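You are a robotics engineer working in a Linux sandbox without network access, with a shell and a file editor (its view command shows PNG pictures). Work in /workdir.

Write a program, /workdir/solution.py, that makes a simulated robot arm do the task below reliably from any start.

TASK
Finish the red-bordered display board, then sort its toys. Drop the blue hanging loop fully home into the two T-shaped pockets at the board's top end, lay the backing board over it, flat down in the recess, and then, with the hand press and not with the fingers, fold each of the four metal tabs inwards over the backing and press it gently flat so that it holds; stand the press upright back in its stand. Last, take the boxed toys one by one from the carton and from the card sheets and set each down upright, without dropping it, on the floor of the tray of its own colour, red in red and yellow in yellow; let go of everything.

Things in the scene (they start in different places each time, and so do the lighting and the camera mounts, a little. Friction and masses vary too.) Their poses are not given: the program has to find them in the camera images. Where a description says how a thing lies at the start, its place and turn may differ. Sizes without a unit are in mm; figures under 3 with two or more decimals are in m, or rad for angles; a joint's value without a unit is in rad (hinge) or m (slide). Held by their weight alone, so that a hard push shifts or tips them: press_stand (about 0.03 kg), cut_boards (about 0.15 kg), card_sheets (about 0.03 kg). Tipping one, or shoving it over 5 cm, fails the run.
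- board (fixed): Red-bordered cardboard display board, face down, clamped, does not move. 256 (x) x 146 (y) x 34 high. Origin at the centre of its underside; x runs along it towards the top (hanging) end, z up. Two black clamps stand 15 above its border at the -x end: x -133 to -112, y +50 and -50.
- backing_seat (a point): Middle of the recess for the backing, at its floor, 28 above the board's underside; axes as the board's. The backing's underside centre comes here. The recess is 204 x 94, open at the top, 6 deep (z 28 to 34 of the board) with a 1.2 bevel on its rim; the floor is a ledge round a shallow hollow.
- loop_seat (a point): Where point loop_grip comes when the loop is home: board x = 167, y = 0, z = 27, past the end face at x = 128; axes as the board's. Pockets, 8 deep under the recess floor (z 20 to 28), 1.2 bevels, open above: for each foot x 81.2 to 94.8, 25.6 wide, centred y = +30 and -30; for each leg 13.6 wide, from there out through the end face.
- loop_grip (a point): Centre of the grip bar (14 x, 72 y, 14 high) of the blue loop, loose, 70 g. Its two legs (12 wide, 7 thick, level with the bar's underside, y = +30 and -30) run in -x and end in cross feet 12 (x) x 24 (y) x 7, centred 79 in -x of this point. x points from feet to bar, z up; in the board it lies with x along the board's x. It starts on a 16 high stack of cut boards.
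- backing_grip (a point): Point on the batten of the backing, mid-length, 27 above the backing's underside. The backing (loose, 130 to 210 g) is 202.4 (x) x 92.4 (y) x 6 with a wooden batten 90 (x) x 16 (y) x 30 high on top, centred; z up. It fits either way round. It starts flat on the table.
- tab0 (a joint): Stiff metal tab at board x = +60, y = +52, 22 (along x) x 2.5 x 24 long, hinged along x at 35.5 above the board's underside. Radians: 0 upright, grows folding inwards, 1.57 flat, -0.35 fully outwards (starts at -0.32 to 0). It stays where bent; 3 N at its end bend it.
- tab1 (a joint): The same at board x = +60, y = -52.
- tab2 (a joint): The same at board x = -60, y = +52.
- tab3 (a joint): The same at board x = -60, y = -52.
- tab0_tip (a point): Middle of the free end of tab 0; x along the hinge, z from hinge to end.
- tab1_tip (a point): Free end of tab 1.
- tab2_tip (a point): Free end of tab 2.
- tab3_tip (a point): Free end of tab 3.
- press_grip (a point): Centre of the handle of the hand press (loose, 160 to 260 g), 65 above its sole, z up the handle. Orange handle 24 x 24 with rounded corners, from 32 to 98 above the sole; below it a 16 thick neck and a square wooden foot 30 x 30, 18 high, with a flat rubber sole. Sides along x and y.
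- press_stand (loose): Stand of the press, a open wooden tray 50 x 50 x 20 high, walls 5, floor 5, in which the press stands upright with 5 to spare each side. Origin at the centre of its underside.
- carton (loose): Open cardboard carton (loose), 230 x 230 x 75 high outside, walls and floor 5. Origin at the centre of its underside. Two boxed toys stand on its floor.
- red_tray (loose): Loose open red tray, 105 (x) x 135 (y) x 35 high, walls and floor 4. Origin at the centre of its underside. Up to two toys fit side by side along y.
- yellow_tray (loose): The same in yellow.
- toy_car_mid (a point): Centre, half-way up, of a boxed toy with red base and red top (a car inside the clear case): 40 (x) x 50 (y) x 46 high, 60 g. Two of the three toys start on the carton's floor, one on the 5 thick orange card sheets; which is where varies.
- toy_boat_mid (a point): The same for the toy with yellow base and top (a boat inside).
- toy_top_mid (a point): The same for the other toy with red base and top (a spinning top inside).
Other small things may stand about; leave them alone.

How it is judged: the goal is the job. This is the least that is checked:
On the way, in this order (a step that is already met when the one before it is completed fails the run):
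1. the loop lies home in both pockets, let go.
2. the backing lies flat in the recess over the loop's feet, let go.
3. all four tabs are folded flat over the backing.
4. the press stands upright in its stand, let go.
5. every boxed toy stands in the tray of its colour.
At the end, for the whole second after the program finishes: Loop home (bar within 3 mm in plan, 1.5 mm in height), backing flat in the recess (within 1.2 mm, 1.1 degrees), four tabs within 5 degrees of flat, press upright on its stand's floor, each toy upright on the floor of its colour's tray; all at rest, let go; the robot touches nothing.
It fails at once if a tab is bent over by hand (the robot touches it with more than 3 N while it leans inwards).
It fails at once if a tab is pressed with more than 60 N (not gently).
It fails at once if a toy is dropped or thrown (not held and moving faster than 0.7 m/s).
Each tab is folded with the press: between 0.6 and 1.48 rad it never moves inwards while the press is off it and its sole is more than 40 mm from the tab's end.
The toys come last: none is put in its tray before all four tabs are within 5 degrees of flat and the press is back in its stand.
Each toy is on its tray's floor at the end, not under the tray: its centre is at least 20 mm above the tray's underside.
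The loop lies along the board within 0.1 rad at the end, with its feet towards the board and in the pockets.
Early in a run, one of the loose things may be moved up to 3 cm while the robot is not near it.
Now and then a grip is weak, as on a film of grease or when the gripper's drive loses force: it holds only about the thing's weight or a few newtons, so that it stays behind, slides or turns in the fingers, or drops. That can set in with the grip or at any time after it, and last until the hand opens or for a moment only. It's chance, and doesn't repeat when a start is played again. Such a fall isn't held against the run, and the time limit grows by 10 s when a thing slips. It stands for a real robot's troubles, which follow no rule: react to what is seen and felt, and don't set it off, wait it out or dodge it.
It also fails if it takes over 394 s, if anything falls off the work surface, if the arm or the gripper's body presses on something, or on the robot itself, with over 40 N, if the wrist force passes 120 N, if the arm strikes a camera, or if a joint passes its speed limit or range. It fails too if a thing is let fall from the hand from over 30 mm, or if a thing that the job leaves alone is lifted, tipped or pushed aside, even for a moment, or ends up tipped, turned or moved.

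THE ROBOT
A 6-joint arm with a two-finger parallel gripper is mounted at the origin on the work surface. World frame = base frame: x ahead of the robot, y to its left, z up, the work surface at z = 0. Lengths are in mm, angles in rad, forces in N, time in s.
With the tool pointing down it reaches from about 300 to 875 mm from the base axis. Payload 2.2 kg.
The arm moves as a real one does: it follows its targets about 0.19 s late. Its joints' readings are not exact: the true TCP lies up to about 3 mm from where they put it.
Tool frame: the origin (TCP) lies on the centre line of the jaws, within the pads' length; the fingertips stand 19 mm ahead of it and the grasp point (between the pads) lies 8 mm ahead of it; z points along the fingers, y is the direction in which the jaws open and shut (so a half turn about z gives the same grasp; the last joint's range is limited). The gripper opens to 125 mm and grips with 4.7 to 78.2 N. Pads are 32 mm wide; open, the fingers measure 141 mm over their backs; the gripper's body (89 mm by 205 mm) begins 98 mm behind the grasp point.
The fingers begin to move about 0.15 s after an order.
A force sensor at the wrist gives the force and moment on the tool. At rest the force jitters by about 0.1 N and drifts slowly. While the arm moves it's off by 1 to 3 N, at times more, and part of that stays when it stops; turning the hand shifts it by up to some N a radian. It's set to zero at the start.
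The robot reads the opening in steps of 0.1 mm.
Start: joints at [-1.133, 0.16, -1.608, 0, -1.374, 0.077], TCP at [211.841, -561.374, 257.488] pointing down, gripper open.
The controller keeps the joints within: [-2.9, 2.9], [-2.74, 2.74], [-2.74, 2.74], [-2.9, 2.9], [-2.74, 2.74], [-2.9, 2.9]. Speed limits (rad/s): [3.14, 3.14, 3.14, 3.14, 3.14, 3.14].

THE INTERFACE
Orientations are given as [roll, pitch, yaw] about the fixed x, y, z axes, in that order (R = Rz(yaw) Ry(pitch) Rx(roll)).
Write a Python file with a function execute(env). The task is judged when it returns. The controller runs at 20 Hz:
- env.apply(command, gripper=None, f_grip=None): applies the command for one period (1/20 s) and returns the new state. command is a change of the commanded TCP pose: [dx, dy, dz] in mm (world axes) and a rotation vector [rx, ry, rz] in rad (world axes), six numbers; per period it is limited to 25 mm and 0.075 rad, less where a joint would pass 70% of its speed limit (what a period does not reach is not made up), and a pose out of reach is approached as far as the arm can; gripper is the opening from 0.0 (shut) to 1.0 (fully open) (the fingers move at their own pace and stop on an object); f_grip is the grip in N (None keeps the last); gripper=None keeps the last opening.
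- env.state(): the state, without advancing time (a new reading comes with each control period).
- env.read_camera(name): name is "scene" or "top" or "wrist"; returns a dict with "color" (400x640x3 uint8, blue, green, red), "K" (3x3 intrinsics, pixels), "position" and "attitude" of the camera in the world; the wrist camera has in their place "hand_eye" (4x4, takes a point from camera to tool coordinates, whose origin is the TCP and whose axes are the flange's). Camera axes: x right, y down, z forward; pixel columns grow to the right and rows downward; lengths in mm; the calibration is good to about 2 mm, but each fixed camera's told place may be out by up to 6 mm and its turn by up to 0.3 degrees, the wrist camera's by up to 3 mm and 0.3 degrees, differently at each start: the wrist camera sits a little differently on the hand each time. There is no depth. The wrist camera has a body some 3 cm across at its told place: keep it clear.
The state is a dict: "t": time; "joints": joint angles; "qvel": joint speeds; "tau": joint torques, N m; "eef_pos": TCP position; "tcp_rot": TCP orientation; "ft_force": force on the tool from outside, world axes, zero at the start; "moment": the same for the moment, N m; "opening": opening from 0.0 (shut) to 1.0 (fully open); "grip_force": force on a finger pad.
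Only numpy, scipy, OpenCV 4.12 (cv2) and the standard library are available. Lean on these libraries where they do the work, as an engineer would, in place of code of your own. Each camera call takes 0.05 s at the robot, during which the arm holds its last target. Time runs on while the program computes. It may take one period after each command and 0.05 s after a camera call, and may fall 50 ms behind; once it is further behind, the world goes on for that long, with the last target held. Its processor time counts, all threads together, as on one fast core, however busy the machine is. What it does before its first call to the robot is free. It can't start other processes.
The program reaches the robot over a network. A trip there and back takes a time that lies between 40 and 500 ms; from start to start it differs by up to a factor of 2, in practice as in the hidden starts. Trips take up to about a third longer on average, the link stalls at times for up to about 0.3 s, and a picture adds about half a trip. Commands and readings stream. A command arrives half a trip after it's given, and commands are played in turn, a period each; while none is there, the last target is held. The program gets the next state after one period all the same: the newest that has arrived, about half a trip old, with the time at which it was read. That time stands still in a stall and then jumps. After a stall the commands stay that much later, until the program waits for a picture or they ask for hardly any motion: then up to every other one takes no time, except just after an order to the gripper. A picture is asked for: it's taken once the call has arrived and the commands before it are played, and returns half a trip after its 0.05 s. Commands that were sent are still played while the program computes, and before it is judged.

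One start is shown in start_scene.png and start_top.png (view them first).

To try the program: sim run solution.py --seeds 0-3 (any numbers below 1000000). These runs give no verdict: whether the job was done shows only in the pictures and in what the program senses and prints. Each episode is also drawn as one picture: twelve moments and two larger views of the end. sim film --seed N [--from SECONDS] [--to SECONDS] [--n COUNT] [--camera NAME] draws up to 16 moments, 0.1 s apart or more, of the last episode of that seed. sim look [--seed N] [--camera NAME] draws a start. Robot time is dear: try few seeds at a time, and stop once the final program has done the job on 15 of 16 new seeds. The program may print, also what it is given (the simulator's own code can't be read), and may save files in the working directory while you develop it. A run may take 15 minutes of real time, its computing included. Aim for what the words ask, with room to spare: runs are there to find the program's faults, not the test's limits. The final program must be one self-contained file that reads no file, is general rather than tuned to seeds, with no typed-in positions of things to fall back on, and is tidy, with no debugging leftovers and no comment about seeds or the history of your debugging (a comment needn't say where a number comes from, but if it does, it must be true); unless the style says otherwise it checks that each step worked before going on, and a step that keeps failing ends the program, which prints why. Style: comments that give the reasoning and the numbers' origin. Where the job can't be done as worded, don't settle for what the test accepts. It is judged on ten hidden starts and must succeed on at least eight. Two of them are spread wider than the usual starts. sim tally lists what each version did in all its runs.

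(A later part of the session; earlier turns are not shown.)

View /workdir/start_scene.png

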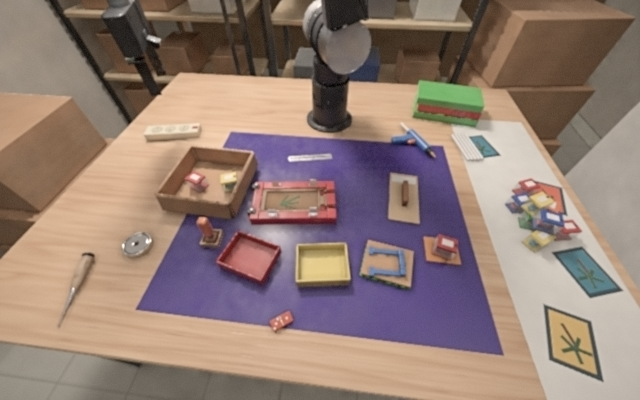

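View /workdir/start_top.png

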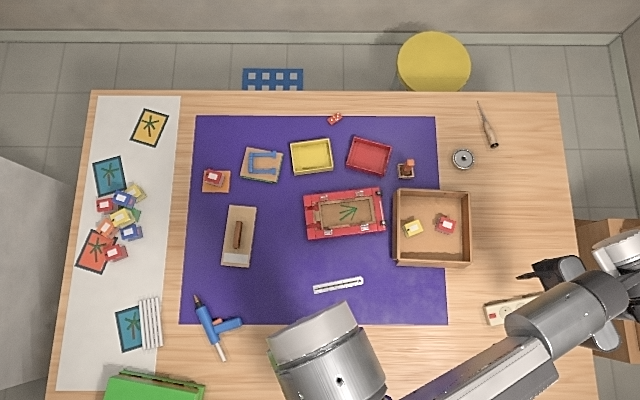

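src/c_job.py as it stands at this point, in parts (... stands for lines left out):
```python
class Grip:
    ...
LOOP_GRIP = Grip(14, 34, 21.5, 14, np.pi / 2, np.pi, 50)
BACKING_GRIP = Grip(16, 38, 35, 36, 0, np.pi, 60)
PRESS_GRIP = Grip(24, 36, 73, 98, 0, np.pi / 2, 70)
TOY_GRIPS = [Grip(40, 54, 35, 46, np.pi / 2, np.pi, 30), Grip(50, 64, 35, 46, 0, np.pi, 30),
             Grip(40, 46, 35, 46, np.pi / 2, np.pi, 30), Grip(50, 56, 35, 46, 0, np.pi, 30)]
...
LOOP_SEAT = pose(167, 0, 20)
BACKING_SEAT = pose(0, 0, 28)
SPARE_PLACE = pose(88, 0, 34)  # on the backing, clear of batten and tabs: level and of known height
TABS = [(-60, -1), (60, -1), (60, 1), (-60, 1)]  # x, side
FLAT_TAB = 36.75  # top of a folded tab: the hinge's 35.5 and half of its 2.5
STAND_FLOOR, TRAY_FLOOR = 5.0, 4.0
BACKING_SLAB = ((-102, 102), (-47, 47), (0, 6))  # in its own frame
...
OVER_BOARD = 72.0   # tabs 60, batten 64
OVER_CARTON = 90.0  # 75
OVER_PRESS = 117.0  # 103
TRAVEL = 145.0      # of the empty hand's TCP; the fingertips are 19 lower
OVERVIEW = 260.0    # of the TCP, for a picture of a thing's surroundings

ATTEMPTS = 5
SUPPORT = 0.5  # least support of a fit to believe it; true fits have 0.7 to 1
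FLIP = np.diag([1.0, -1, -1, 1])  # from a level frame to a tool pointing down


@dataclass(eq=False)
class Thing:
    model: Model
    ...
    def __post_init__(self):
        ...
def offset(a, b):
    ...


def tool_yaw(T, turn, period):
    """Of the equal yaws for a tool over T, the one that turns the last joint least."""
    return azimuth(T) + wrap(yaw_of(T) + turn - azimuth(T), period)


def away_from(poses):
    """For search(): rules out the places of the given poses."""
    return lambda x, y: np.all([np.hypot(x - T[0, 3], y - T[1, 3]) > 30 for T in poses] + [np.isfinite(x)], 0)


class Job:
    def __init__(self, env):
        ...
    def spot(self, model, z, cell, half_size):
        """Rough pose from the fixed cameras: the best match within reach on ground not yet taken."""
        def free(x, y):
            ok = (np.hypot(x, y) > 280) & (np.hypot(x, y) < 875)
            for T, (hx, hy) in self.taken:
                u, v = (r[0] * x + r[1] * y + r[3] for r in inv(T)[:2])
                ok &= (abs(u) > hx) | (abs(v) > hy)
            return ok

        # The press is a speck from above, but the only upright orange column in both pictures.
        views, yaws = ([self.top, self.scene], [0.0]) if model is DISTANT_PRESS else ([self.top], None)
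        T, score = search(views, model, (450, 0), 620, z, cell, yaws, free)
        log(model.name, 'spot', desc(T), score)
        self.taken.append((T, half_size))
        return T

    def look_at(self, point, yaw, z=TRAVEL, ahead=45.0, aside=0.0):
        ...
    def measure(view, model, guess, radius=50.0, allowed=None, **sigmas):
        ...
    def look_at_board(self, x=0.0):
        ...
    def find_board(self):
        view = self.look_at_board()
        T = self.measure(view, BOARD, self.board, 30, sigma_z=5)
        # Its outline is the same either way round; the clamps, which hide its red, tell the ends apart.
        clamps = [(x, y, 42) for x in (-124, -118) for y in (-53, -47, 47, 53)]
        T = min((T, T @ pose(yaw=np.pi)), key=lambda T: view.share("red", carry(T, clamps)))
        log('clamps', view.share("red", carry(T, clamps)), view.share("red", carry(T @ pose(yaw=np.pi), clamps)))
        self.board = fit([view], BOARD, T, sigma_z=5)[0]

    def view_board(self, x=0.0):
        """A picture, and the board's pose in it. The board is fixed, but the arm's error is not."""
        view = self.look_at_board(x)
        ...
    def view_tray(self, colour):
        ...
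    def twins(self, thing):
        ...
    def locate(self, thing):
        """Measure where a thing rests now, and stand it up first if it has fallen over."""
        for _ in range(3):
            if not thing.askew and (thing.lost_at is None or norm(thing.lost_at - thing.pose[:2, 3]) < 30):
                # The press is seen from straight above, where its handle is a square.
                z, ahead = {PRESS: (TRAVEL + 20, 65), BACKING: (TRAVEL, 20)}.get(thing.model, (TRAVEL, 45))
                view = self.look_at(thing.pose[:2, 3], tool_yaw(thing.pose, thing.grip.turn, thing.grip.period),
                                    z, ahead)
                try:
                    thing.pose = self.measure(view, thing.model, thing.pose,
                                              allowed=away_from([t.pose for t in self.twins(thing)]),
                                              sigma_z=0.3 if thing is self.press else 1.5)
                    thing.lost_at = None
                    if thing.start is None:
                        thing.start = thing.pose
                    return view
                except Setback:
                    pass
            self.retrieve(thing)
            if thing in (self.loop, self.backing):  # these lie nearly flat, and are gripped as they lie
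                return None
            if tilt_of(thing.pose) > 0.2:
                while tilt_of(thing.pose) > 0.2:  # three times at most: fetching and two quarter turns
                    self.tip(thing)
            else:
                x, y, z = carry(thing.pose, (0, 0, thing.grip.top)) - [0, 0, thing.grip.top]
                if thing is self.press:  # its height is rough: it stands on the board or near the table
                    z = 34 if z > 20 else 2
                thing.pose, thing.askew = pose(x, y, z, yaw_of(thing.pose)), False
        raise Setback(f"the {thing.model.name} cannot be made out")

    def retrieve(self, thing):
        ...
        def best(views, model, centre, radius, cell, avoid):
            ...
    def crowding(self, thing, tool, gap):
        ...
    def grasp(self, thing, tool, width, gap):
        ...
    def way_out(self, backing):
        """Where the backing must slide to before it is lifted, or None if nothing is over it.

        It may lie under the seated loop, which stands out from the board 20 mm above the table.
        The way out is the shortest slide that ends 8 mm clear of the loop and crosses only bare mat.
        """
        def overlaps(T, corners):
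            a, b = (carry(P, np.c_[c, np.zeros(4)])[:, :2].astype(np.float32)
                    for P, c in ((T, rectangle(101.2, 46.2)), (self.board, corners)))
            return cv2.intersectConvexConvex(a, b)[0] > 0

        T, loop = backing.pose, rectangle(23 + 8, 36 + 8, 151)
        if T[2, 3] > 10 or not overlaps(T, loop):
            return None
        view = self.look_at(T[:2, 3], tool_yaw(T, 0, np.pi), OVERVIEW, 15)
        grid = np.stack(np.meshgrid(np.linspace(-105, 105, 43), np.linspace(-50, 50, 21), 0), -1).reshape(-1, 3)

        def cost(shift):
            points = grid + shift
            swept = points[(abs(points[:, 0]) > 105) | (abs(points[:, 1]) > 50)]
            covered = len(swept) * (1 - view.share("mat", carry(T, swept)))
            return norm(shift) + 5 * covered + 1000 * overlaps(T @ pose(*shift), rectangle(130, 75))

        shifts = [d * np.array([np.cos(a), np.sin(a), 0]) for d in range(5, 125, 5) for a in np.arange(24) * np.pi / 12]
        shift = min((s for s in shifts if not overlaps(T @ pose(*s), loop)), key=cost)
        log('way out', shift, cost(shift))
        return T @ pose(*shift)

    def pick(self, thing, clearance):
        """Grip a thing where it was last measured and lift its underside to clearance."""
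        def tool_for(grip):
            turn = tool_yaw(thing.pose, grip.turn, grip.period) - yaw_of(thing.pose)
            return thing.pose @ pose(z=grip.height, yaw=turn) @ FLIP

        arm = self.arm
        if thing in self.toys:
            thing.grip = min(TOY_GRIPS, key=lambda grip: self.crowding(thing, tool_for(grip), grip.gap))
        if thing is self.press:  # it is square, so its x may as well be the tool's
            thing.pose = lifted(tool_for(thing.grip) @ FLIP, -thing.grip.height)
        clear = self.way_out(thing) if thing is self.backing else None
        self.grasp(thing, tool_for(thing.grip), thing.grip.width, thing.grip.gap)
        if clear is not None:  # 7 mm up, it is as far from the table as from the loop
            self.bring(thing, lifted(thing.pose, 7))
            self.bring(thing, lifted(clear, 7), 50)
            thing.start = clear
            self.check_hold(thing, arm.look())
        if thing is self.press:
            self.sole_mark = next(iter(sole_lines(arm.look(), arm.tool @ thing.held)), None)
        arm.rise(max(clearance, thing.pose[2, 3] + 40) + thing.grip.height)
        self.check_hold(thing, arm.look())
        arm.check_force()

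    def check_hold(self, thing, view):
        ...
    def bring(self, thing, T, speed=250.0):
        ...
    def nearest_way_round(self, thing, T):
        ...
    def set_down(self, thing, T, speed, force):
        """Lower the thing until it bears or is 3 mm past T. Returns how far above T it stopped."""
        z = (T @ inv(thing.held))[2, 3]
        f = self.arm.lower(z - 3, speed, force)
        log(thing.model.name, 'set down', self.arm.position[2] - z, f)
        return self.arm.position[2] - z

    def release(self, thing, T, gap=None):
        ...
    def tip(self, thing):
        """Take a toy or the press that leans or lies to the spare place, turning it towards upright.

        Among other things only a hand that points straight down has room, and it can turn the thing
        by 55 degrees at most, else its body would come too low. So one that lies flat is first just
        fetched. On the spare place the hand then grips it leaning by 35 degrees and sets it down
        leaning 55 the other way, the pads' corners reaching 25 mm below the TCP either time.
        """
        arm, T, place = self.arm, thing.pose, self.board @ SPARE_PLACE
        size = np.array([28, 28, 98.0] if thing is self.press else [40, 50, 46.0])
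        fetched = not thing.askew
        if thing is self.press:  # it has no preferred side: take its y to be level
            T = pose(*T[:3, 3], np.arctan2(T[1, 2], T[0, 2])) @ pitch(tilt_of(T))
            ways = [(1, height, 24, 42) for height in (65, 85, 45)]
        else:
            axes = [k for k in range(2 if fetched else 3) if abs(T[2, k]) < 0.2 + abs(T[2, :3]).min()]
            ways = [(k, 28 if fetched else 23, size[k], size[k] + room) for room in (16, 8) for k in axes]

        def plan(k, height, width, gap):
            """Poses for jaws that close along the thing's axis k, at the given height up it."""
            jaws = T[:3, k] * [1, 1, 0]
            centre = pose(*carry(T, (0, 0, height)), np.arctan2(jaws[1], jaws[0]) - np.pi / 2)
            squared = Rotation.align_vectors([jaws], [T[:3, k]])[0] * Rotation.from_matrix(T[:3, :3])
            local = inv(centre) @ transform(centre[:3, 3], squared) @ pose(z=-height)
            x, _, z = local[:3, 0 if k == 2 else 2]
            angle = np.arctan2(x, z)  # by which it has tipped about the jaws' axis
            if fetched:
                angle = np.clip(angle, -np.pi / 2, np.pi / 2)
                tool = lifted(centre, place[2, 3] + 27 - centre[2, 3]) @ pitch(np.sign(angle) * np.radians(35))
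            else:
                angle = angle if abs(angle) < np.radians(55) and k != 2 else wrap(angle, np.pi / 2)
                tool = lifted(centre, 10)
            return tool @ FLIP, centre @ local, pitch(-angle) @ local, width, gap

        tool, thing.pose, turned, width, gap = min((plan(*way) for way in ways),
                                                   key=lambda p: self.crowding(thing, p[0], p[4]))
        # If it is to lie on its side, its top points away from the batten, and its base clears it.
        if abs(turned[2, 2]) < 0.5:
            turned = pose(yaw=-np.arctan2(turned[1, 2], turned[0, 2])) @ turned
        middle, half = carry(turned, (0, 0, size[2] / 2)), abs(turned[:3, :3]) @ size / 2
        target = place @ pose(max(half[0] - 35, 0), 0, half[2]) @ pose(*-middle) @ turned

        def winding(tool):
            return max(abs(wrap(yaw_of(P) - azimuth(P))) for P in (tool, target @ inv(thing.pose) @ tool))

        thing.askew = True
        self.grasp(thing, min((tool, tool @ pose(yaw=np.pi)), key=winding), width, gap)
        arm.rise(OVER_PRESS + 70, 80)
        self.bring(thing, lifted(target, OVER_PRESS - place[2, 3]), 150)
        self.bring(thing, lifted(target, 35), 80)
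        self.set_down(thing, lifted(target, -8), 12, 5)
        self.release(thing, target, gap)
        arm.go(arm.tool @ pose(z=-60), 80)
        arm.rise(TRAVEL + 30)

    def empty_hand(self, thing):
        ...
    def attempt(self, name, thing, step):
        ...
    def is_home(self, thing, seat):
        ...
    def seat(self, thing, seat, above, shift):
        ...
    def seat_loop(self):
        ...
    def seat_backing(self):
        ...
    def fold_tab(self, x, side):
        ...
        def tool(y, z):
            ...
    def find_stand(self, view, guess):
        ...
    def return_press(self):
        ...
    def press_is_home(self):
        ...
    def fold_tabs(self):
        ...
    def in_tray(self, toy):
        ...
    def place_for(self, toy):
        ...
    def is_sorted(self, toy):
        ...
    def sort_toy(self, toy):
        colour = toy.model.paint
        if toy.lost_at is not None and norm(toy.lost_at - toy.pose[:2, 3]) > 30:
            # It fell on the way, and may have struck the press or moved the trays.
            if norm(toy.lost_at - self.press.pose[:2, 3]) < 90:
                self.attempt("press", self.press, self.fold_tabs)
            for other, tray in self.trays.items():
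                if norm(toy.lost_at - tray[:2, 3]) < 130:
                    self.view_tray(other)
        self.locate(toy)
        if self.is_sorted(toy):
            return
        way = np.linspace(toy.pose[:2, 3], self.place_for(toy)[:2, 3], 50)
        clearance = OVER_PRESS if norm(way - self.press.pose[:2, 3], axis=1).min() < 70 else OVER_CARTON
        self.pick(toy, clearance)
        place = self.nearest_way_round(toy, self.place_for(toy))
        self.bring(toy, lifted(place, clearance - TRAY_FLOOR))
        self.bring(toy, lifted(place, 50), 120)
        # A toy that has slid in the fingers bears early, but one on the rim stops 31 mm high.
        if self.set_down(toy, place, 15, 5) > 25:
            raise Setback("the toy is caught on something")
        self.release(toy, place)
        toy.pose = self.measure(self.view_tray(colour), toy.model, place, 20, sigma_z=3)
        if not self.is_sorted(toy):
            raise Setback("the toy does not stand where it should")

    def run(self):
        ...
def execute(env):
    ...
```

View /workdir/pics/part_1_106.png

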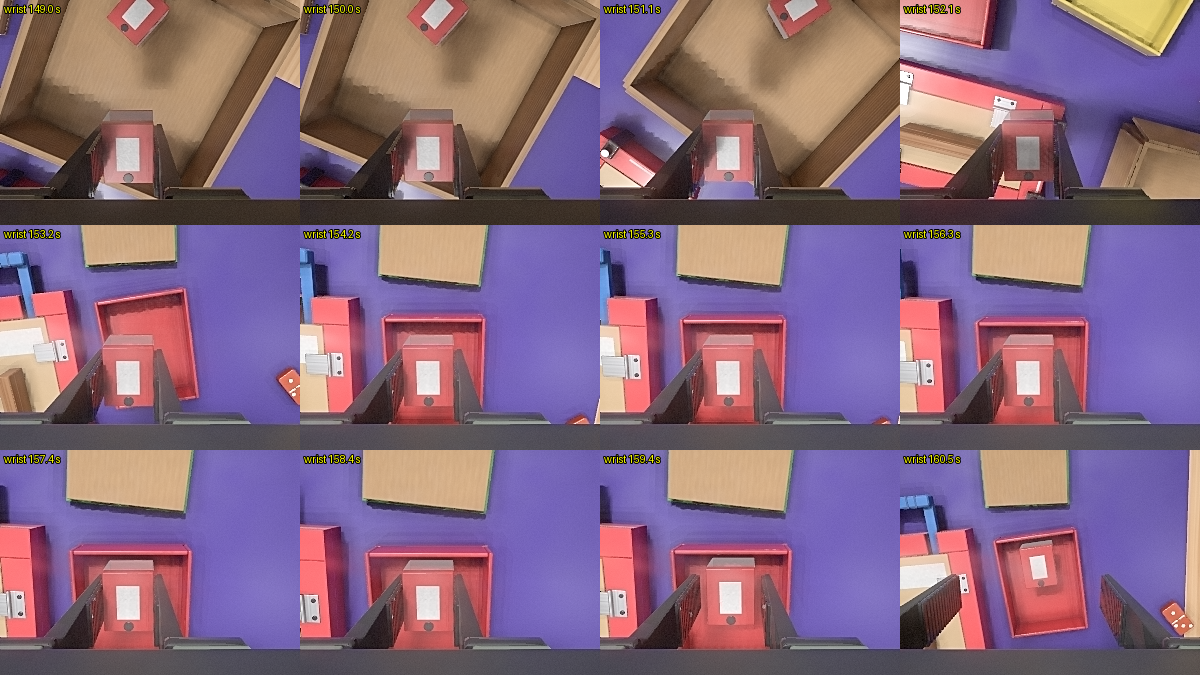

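```bash
cd /workdir; for s in 100 101 102 103 104 106 107 108 109 110 111 112 113; do echo $s $(grep -m1 "board measure" dev/out_$s.txt | tr -d '[]' | awk '{print "board",$5}') $(grep "tray measure" dev/out_$s.txt | head -2| tr -d '[]' | awk '{print $6}') tabs $(grep "tab -\?60" dev/out_$s.txt | awk '{print $4}') press $(grep "press set" dev/out_$s.txt | awk '{print $4}') sole $(grep " sole" dev/out_$s.txt | cut -c16-); done
```

```text
100 board -2.38 -1.71 -1.03 tabs 2.04 2.1 1.89 1.82 press 0.03 sole [2] 2 [2] 2 [-1 2] 2 [2] 2 [2] 2 [2] 2
101 board -1.7 -0.54 -0.39 tabs 1.42 1.37 1.18 1.23 press 0.02 sole [2] 2 [2] 2 [0 2] 2 [2] 2 [3] 2 [2] 2
102 board -0.4 0.51 0.71 tabs 0.15 0.12 -0.06 -0.03 press -0.03 sole [4] 4 [3] 4 [3] 4 [3] 4 [3] 4 [3] 4
103 board -0.22 0.59 0.66 tabs -0.07 -0.13 -0.34 -0.29 press -0.09 sole [2] 2 [2 6] 2 [2 6] 2 [2 6] 2 [2 6] 2 [2] 2
104 board -2.21 -1.34 -0.93 tabs 2.02 2.0 1.82 1.83 press 0.05 sole [2] 1 [1] 1 [1] 1 [2] 1 [2] 1 [2] 1
106 board -2.7 -2.24 -1.28 tabs 2.47 2.38 2.14 2.18 press 0.08 sole [1] 1 [1] 1 [1] 1 [1] 1 [1 5] 1 [1] 1
107 board -0.16 0.17 0.78 tabs -0.07 -0.18 -0.41 -0.31 press -0.11 sole [4] 4 [4] 4 [3] 4 [4] 4 [4] 4 [4] 4
108 board -2.23 -1.34 -1.18 tabs 1.91 1.85 1.69 1.74 press -0.11 sole [1] 1 [1 5] 1 [1 5] 1 [1 5] 1 [1 5] 1 [1] 1
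109 board -2.04 -0.72 -0.96 tabs 1.72 1.75 1.57 1.54 press 0.06 sole [2] 2 [2] 2 [0 2] 2 [2] 2 [2] 2 [2] 2
110 board -1.79 -0.97 -0.8 tabs 1.48 1.42 1.28 1.31 press -0.01 sole [3] 1 [2] 1 [2] 1 [-1 2] 1 [2] 1 [2] 1
111 board -2.02 -0.94 -0.83 tabs 1.66 1.53 1.29 1.41 press -0.18 sole [3] 3 [3] 3 [0 3] 3 [3] 3 [3] 3 [3] 3
112 board -1.03 -0.02 0.46 tabs 0.39 0.43 0.39 0.35 press -0.27 sole [3] 3 [3] 3 [3] 3 [0 3] 3 [0 3] 3 [0 3] 3
113 board -0.26 0.21 0.74 tabs 0.07 0.09 -0.17 -0.17 press -0.08 sole [4] 3 [3 7] 3 [4 7] 3 [4 7] 3 [4 7] 3 [3] 3
```

```bash
cd /workdir; python3 - <<'E'
p='src/c_job.py';s=open(p).read()
def R(a,b):
    global s
    assert a in s,a
    s=s.replace(a,b)
R('''        self.board = fit([view], BOARD, T, sigma_z=5)[0]
''','''        self.board = fit([view], BOARD, T, sigma_z=5)[0]
        # It lies on the table, so its height is the arm's error, which is much the same all over.
        for thing in (self.loop, self.backing, self.press, *self.toys):
            thing.pose = lifted(thing.pose, self.board[2, 3])
''')
R('''def away_from(''','''def least_wound(tool, move):
    """The tool pose or its half turn: the one that winds the last joint less, before and after move."""
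    return min((tool, tool @ pose(yaw=np.pi)),
               key=lambda T: max(abs(wrap(yaw_of(P) - azimuth(P))) for P in (T, move @ T)))


def away_from(''')
R('''
        def winding(tool):
            return max(abs(wrap(yaw_of(P) - azimuth(P))) for P in (tool, target @ inv(thing.pose) @ tool))

''','')
R("min((tool, tool @ pose(yaw=np.pi)), key=winding), width","least_wound(tool, target @ inv(thing.pose)), width")
R('''        if thing is self.press:  # it is square, so its x may as well be the tool's
            thing.pose = lifted(tool_for(thing.grip) @ FLIP, -thing.grip.height)
        clear = self.way_out(thing) if thing is self.backing else None
        self.grasp(thing, tool_for(thing.grip), thing.grip.width, thing.grip.gap)
''','''        tool = tool_for(thing.grip)
        if thing is self.loop:  # it fits the board only one way round
            tool = least_wound(tool, self.board @ LOOP_SEAT @ inv(thing.pose))
        if thing is self.press:  # it is square, so its x may as well be the tool's
            thing.pose = lifted(tool @ FLIP, -thing.grip.height)
        clear = self.way_out(thing) if thing is self.backing else None
        self.grasp(thing, tool, thing.grip.width, thing.grip.gap)
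''')
R("self.set_down(toy, place, 15, 5)","self.set_down(toy, place, 10, 5)")
R("true fits have 0.7 to 1","true fits mostly have 0.7 to 1")
R("z = 34 if z > 20 else 2","z = self.board[2, 3] + (34 if z > 20 else 2)")
R('''        T, score = search(views, model, (450, 0), 620, z, cell, yaws, free)
''','''        T, score = search(views, model, (450, 0), 620, z, cell, yaws, free)  # all the table ahead
''')
R('''        shifts = [d * np.array([np.cos(a), np.sin(a), 0]) for d in range(5, 125, 5) for a in np.arange(24) * np.pi / 12]
        shift = min((s for s in shifts if not overlaps(T @ pose(*s), loop)), key=cost)
        log('way out', shift, cost(shift))
        return T @ pose(*shift)
''','''        shifts = [carry(pose(yaw=a), (d, 0, 0)) for d in range(5, 125, 5) for a in np.arange(24) * np.pi / 12]
        return T @ pose(*min((s for s in shifts if not overlaps(T @ pose(*s), loop)), key=cost))
''')
R('''        def cost(shift):
''','''        def cost(shift):  # in mm of slide; a grid point off the mat counts 5, the board rules a way out
''')
R('''        T, loop = backing.pose, rectangle(23 + 8, 36 + 8, 151)
''','''        T, loop = backing.pose, rectangle(23 + 8, 36 + 8, 151)  # it overhangs from x = 128 to 174
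''')
open(p,'w').write(s)
E
cat > src/0_head.py <<'E'
"""Finish the display board (loop, backing, four tabs), put the press back and sort the toys.

The fixed cameras only say roughly where things are. Each thing is measured afresh with the wrist
camera just before it is gripped, by fitting its outline to the edges in the picture, and every
approach to contact is a slow move that stops on force. Each step ends by looking at its result.
After a setback (a weak grip, a slip, a drop, a miss) the hand puts down what it still holds and
the step starts again from looking; a step that fails five times ends the program.

Lengths are in mm, angles in rad, forces in N. Poses are 4x4 transforms.
"""
E
cat > dev/build.py <<'E'
import re
s=''.join(open(f'/workdir/src/{n}.py').read() for n in('0_head','a_vision','b_arm','c_job'))
s=re.sub(r'^ *log\(.*\n','',s,flags=re.M)
for a,b in[("        f = self.arm.lower(","        self.arm.lower("),("T, score = search(views, model, (450","T, _ = search(views, model, (450")]:
    assert a in s; s=s.replace(a,b)
open('/workdir/solution.py','w').write(s)
E
python3 dev/build.py; python3 -m pyflakes solution.py 2>&1 | head; awk 'length>120{print FILENAME":"FNR}' solution.py; wc -l solution.py; grep -n "log(\|desc(\|seed" solution.py; python3 -c "import solution"; sed -n '/^class Job/,$p' solution.py | head -330
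```

```text
1365 solution.py
452:                                  mutation=(0.3, 0.7), recombination=0.9, seed=0, polish=False,
465:    rows = np.log(np.median(strip, axis=1) + 10)
class Job:
    def __init__(self, env):
        self.arm = Arm(env)
        self.top, self.scene = self.arm.fixed_view("top"), self.arm.fixed_view("scene")
        # The surest matches first: each rules its own place out for those that follow.
        self.taken = []
        self.board = self.spot(BOARD, 0, 6, (140, 85))
        self.trays = {c: self.spot(model, 0, 5, (65, 80)) for c, model in TRAYS.items()}
        self.loop = Thing(LOOP, LOOP_GRIP, lambda: self.spot(DISTANT_LOOP, 16, 4, (30, 40)))
        self.toys = [Thing(TOYS[c], TOY_GRIPS[0], lambda c=c: self.spot(DISTANT_TOYS[c], 5, 3, (40, 45)),
                           FALLEN_TOYS[c]) for c in ("red", "red", "yellow")]
        self.press = Thing(PRESS, PRESS_GRIP, lambda: self.spot(DISTANT_PRESS, STAND_FLOOR, 3, (30, 30)))
        self.backing = Thing(BACKING, BACKING_GRIP, lambda: self.spot(BACKING, 0, 5, (110, 55)))
        self.stand = None
        self.sole_mark = 0
        self.folded = set()
        self.bumps = []  # points at which the fingers have met something
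        self.arm.wait(0.3)
        self.arm.adopt_reading()

    # ---- finding

    def spot(self, model, z, cell, half_size):
        """Rough pose from the fixed cameras: the best match within reach on ground not yet taken."""
        def free(x, y):
            ok = (np.hypot(x, y) > 280) & (np.hypot(x, y) < 875)
            for T, (hx, hy) in self.taken:
                u, v = (r[0] * x + r[1] * y + r[3] for r in inv(T)[:2])
                ok &= (abs(u) > hx) | (abs(v) > hy)
            return ok

        # The press is a speck from above, but the only upright orange column in both pictures.
        views, yaws = ([self.top, self.scene], [0.0]) if model is DISTANT_PRESS else ([self.top], None)
        T, _ = search(views, model, (450, 0), 620, z, cell, yaws, free)  # all the table ahead
        self.taken.append((T, half_size))
        return T

    def look_at(self, point, yaw, z=TRAVEL, ahead=45.0, aside=0.0):
        """Picture with the empty hand over point, which lies ahead of the TCP, towards the camera."""
        arm = self.arm
        arm.rise(TRAVEL)
        arm.open(MAX_OPENING, wait=False)
        arm.go(pose(*point[:2], z, yaw) @ pose(-ahead, aside) @ FLIP)
        arm.await_gap(MAX_OPENING)
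        return arm.look()

    @staticmethod
    def measure(view, model, guess, radius=50.0, allowed=None, **sigmas):
        """Exact pose of a level thing. The usual radius covers a rough pose's error and a 3 cm nudge."""
        cell = 3.0 if model in (BOARD, BACKING) else 1.5
        rough, score = search([view], model, guess[:2, 3], radius, guess[2, 3], cell, allowed=allowed)
        # The press's handle is so rounded that the search says little about its turn.
        turns = np.linspace(0, np.pi / 2, 5, endpoint=False) if model is PRESS else [0.0]
        T, support = max((fit([view], model, rough @ pose(yaw=turn), **sigmas) for turn in turns),
                         key=lambda found: found[1])
        if support < SUPPORT or score < model.least_score:
            raise Setback(f"the {model.name} is not where it was thought to be")
        return T

    def look_at_board(self, x=0.0):
        """With the board lying across the picture, its length fixes its height well."""
        return self.look_at(carry(self.board, (x, 0, 0)), tool_yaw(self.board, np.pi / 2, np.pi), ahead=40)

    def find_board(self):
        view = self.look_at_board()
        T = self.measure(view, BOARD, self.board, 30, sigma_z=5)
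        # Its outline is the same either way round; the clamps, which hide its red, tell the ends apart.
        clamps = [(x, y, 42) for x in (-124, -118) for y in (-53, -47, 47, 53)]
        T = min((T, T @ pose(yaw=np.pi)), key=lambda T: view.share("red", carry(T, clamps)))
        self.board = fit([view], BOARD, T, sigma_z=5)[0]
        # It lies on the table, so its height is the arm's error, which is much the same all over.
        for thing in (self.loop, self.backing, self.press, *self.toys):
            thing.pose = lifted(thing.pose, self.board[2, 3])

    def view_board(self, x=0.0):
        """A picture, and the board's pose in it. The board is fixed, but the arm's error is not."""
        view = self.look_at_board(x)
        board, support = fit([view], BOARD, self.board, sigma_z=0.3, sigma_xy=3, reaches=(5, 3, 2))
        return view, board if support > SUPPORT else self.board

    def view_tray(self, colour):
        tray = self.trays[colour]
        view = self.look_at(tray[:2, 3], tool_yaw(tray, 0, np.pi))
        try:
            self.trays[colour] = self.measure(view, TRAYS[colour], tray)
        except Setback:  # something may have shoved it; the next try looks where it seems to be now
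            overview = self.look_at(tray[:2, 3], azimuth(tray), OVERVIEW, 15)
            self.trays[colour] = search([overview], TRAYS[colour], tray[:2, 3], 220, 0, 4)[0]
            raise
        return view

    def twins(self, thing):
        return [toy for toy in self.toys if toy is not thing and toy.model is thing.model]

    def locate(self, thing):
        """Measure where a thing rests now, and stand it up first if it has fallen over."""
        for _ in range(3):
            if not thing.askew and (thing.lost_at is None or norm(thing.lost_at - thing.pose[:2, 3]) < 30):
                # The press is seen from straight above, where its handle is a square.
                z, ahead = {PRESS: (TRAVEL + 20, 65), BACKING: (TRAVEL, 20)}.get(thing.model, (TRAVEL, 45))
                view = self.look_at(thing.pose[:2, 3], tool_yaw(thing.pose, thing.grip.turn, thing.grip.period),
                                    z, ahead)
                try:
                    thing.pose = self.measure(view, thing.model, thing.pose,
                                              allowed=away_from([t.pose for t in self.twins(thing)]),
                                              sigma_z=0.3 if thing is self.press else 1.5)
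                    thing.lost_at = None
                    if thing.start is None:
                        thing.start = thing.pose
                    return view
                except Setback:
                    pass
            self.retrieve(thing)
            if thing in (self.loop, self.backing):  # these lie nearly flat, and are gripped as they lie
                return None
            if tilt_of(thing.pose) > 0.2:
                while tilt_of(thing.pose) > 0.2:  # three times at most: fetching and two quarter turns
                    self.tip(thing)
            else:
                x, y, z = carry(thing.pose, (0, 0, thing.grip.top)) - [0, 0, thing.grip.top]
                if thing is self.press:  # its height is rough: it stands on the board or near the table
                    z = self.board[2, 3] + (34 if z > 20 else 2)
                thing.pose, thing.askew = pose(x, y, z, yaw_of(thing.pose)), False
        raise Setback(f"the {thing.model.name} cannot be made out")

    def retrieve(self, thing):
        """Search for a thing that may lie at any height, on a slant or on its side."""
        centre = thing.pose[:2, 3] if thing.lost_at is None else thing.lost_at
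        yaw = np.arctan2(centre[1], centre[0])
        overview = self.look_at(centre, yaw, OVERVIEW, 15)
        models, cell = [thing.model, *thing.fallen], 1.5 if thing in self.toys else 3.0
        known = [t.pose for t in self.twins(thing)]

        def best(views, model, centre, radius, cell, avoid):
            # It lies on the table, on the board, or somewhere between.
            return max((search(views, model, centre, radius, z, cell, allowed=away_from(avoid)) for z in (2, 18, 34)),
                       key=lambda found: found[1])

        if thing is self.press:
            leads = [carry(search_press([overview], centre, 130)[0], (0, 0, 65))]
        else:  # the board and the trays have the toys' colours, so several matches are tried
            found = []
            for model in models:
                avoid = list(known)
                for _ in range(3 if thing in self.toys else 1):
                    rough, score = best([overview], model, centre, 160, cell + 1, avoid)
                    avoid.append(rough)
                    found.append((score + fit([overview], model, rough, sigma_z=15)[1], rough[:3, 3]))
            leads = [point for _, point in sorted(found, key=lambda lead: -lead[0])[:2]]
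        for lead in leads:
            # Pictures from well apart give height and slant.
            views = [self.look_at(lead, yaw, TRAVEL + 45, ahead, aside)
                     for ahead, aside in ((50, 75), (-20, 0), (50, -75))]
            fits = []
            if thing is self.press:
                T, score = search_press(views, lead[:2], 45)
                fits = [(score, T)] if score > 0.6 else []
            else:
                for model in models:
                    rough, score = best(views, model, lead, 45, cell, known)
                    if score > model.least_score:
                        T, support = fit_askew(views, model, rough)
                        if support > SUPPORT and T[2, 3] > -6:  # nothing lies below the table
                            fits.append((support + score, T @ model.body))
            if fits:
                thing.pose = max(fits, key=lambda found: found[0])[1]
                thing.lost_at, thing.askew = None, tilt_of(thing.pose) > 0.03
                return
        if thing.start is None:  # never seen from near by: the fixed cameras showed something else
            thing.pose = thing.spot()
        raise Setback(f"the {thing.model.name} cannot be found")

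    # ---- handling

    def crowding(self, thing, tool, gap):
        """How many points on top of the known things the open fingers would come down on."""
        boxes = [(self.board, rectangle(128 - d, 73 - d), 34) for d in (0, 10, 20, 30)]
        boxes += [(self.board, rectangle(45, 6), 64)]
        boxes += [(self.board, rectangle(10, 8, -122, y), 49) for y in (-50, 50)]
        boxes += [(self.board, rectangle(11, 5, x, 56 * side), 60) for x, side in TABS if (x, side) not in self.folded]
        boxes += [(tray, rectangle(50.5, 65.5), 35) for tray in self.trays.values()]
        boxes += [(toy.pose, rectangle(20, 25), 46) for toy in self.toys if toy is not thing]
        if thing is not self.press:
            boxes.append((self.press.pose, rectangle(14, 14), 98))
        points = [carry(T, walls(corners, z, z, margin=0)[:, [0, 1, 5]]) for T, corners, z in boxes]
        x, y, z = carry(inv(tool), np.vstack(points + self.bumps * 20)).T
        return np.sum((abs(x) < PAD_HALF_WIDTH + 2) & (z < FINGERTIP + 1)
                      & (abs(y) > gap / 2 - 2) & (abs(y) < gap / 2 + FINGER_THICKNESS + 2))

    def grasp(self, thing, tool, width, gap):
        """Close on a thing with the tool at the given pose, feeling the way from above the carton."""
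        arm = self.arm
        top = max(carry(thing.pose, (0, 0, thing.grip.top))[2], 75) + 8
        before = lifted(tool, max(top + FINGERTIP - tool[2, 3], 45))
        arm.open(gap, wait=False)
        arm.go(lifted(before, max(TRAVEL - before[2, 3], 0)))
        arm.await_gap(gap)
        arm.go(before)
        if arm.feel(tool[:3, 3], 20, 10) is not None:
            if arm.position[2] - tool[2, 3] > 5:
                self.bumps += [carry(arm.tool, [(0, s * (gap / 2 + 4), FINGERTIP - 2) for s in (-1, 1)])]
                raise Setback(f"the fingers met something on the way to the {thing.model.name}")
            arm.rise(arm.position[2] + 1.5)  # they touched the ground beside it, deep enough for a grip
        self.bumps = []
        # A thing that lies askew is wider until it is lifted and the pads square it up.
        arm.close(width, thing.grip.force, slack=8)
        thing.held = inv(pose(*(arm.position - tool[:3, 3])) @ tool) @ thing.pose

    def way_out(self, backing):
        """Where the backing must slide to before it is lifted, or None if nothing is over it.

        It may lie under the seated loop, which stands out from the board 20 mm above the table.
        The way out is the shortest slide that ends 8 mm clear of the loop and crosses only bare mat.
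        """
        def overlaps(T, corners):
            a, b = (carry(P, np.c_[c, np.zeros(4)])[:, :2].astype(np.float32)
                    for P, c in ((T, rectangle(101.2, 46.2)), (self.board, corners)))
            return cv2.intersectConvexConvex(a, b)[0] > 0

        T, loop = backing.pose, rectangle(23 + 8, 36 + 8, 151)  # it overhangs from x = 128 to 174
        if T[2, 3] > 10 or not overlaps(T, loop):
            return None
        view = self.look_at(T[:2, 3], tool_yaw(T, 0, np.pi), OVERVIEW, 15)
        grid = np.stack(np.meshgrid(np.linspace(-105, 105, 43), np.linspace(-50, 50, 21), 0), -1).reshape(-1, 3)

        def cost(shift):  # in mm of slide; a grid point off the mat counts 5, the board rules a way out
            points = grid + shift
            swept = points[(abs(points[:, 0]) > 105) | (abs(points[:, 1]) > 50)]
            covered = len(swept) * (1 - view.share("mat", carry(T, swept)))
            return norm(shift) + 5 * covered + 1000 * overlaps(T @ pose(*shift), rectangle(130, 75))

        shifts = [carry(pose(yaw=a), (d, 0, 0)) for d in range(5, 125, 5) for a in np.arange(24) * np.pi / 12]
        return T @ pose(*min((s for s in shifts if not overlaps(T @ pose(*s), loop)), key=cost))

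    def pick(self, thing, clearance):
        """Grip a thing where it was last measured and lift its underside to clearance."""
        def tool_for(grip):
            turn = tool_yaw(thing.pose, grip.turn, grip.period) - yaw_of(thing.pose)
            return thing.pose @ pose(z=grip.height, yaw=turn) @ FLIP

        arm = self.arm
        if thing in self.toys:
            thing.grip = min(TOY_GRIPS, key=lambda grip: self.crowding(thing, tool_for(grip), grip.gap))
        tool = tool_for(thing.grip)
        if thing is self.loop:  # it fits the board only one way round
            tool = least_wound(tool, self.board @ LOOP_SEAT @ inv(thing.pose))
        if thing is self.press:  # it is square, so its x may as well be the tool's
            thing.pose = lifted(tool @ FLIP, -thing.grip.height)
        clear = self.way_out(thing) if thing is self.backing else None
        self.grasp(thing, tool, thing.grip.width, thing.grip.gap)
        if clear is not None:  # 7 mm up, it is as far from the table as from the loop
            self.bring(thing, lifted(thing.pose, 7))
            self.bring(thing, lifted(clear, 7), 50)
            thing.start = clear
            self.check_hold(thing, arm.look())
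        if thing is self.press:
            self.sole_mark = next(iter(sole_lines(arm.look(), arm.tool @ thing.held)), None)
        arm.rise(max(clearance, thing.pose[2, 3] + 40) + thing.grip.height)
        self.check_hold(thing, arm.look())
        arm.check_force()

    def check_hold(self, thing, view):
        """Measure how the thing sits in the fingers; it is a setback if it has slid or turned much."""
        expected = self.arm.tool @ thing.held
        if thing is self.press:
            # If no line was seen at the grasp, the touch on each tab is the only check.
            firm = self.sole_mark is None or any(abs(sole_lines(view, expected) - self.sole_mark) <= 2)
        else:
            T, support = fit([view], thing.model, expected, sigma_z=4, sigma_tilt=0.02, sigma_xy=3)
            plan, height, tilt = offset(expected, T)
            firm = support > 0.4 and plan < 6 and abs(height) < 6 and tilt < 0.08
            if firm and thing not in self.toys:  # a lid is too small to improve on the grasp
                thing.held = inv(self.arm.tool) @ T
        if not firm:
            raise Setback(f"the {thing.model.name} has moved in the fingers")

    def bring(self, thing, T, speed=250.0):
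        """Move the held thing to pose T."""
        self.arm.go(T @ inv(thing.held), speed)

    def nearest_way_round(self, thing, T):
        """T, turned by the thing's symmetry so that the last joint has least to turn."""
        period = np.pi if thing is self.backing else thing.model.period
        error = yaw_of(T @ inv(thing.held)) - azimuth(T)
        return T @ pose(yaw=wrap(error, period) - error)

    def set_down(self, thing, T, speed, force):
        """Lower the thing until it bears or is 3 mm past T. Returns how far above T it stopped."""
        z = (T @ inv(thing.held))[2, 3]
        self.arm.lower(z - 3, speed, force)
        return self.arm.position[2] - z

    def release(self, thing, T, gap=None):
        thing.pose, thing.held, thing.askew = T, None, False
        self.arm.open(gap or thing.grip.gap)

    def tip(self, thing):
        """Take a toy or the press that leans or lies to the spare place, turning it towards upright.

        Among other things only a hand that points straight down has room, and it can turn the thing
        by 55 degrees at most, else its body would come too low. So one that lies flat is first just
        fetched. On the spare place the hand then grips it leaning by 35 degrees and sets it down
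        leaning 55 the other way, the pads' corners reaching 25 mm below the TCP either time.
        """
        arm, T, place = self.arm, thing.pose, self.board @ SPARE_PLACE
        size = np.array([28, 28, 98.0] if thing is self.press else [40, 50, 46.0])
        fetched = not thing.askew
        if thing is self.press:  # it has no preferred side: take its y to be level
            T = pose(*T[:3, 3], np.arctan2(T[1, 2], T[0, 2])) @ pitch(tilt_of(T))
            ways = [(1, height, 24, 42) for height in (65, 85, 45)]
        else:
            axes = [k for k in range(2 if fetched else 3) if abs(T[2, k]) < 0.2 + abs(T[2, :3]).min()]
            ways = [(k, 28 if fetched else 23, size[k], size[k] + room) for room in (16, 8) for k in axes]

        def plan(k, height, width, gap):
            """Poses for jaws that close along the thing's axis k, at the given height up it."""
            jaws = T[:3, k] * [1, 1, 0]
            centre = pose(*carry(T, (0, 0, height)), np.arctan2(jaws[1], jaws[0]) - np.pi / 2)
            squared = Rotation.align_vectors([jaws], [T[:3, k]])[0] * Rotation.from_matrix(T[:3, :3])
            local = inv(centre) @ transform(centre[:3, 3], squared) @ pose(z=-height)
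            x, _, z = local[:3, 0 if k == 2 else 2]
            angle = np.arctan2(x, z)  # by which it has tipped about the jaws' axis
            if fetched:
                angle = np.clip(angle, -np.pi / 2, np.pi / 2)
                tool = lifted(centre, place[2, 3] + 27 - centre[2, 3]) @ pitch(np.sign(angle) * np.radians(35))
            else:
                angle = angle if abs(angle) < np.radians(55) and k != 2 else wrap(angle, np.pi / 2)
                tool = lifted(centre, 10)
            return tool @ FLIP, centre @ local, pitch(-angle) @ local, width, gap
```

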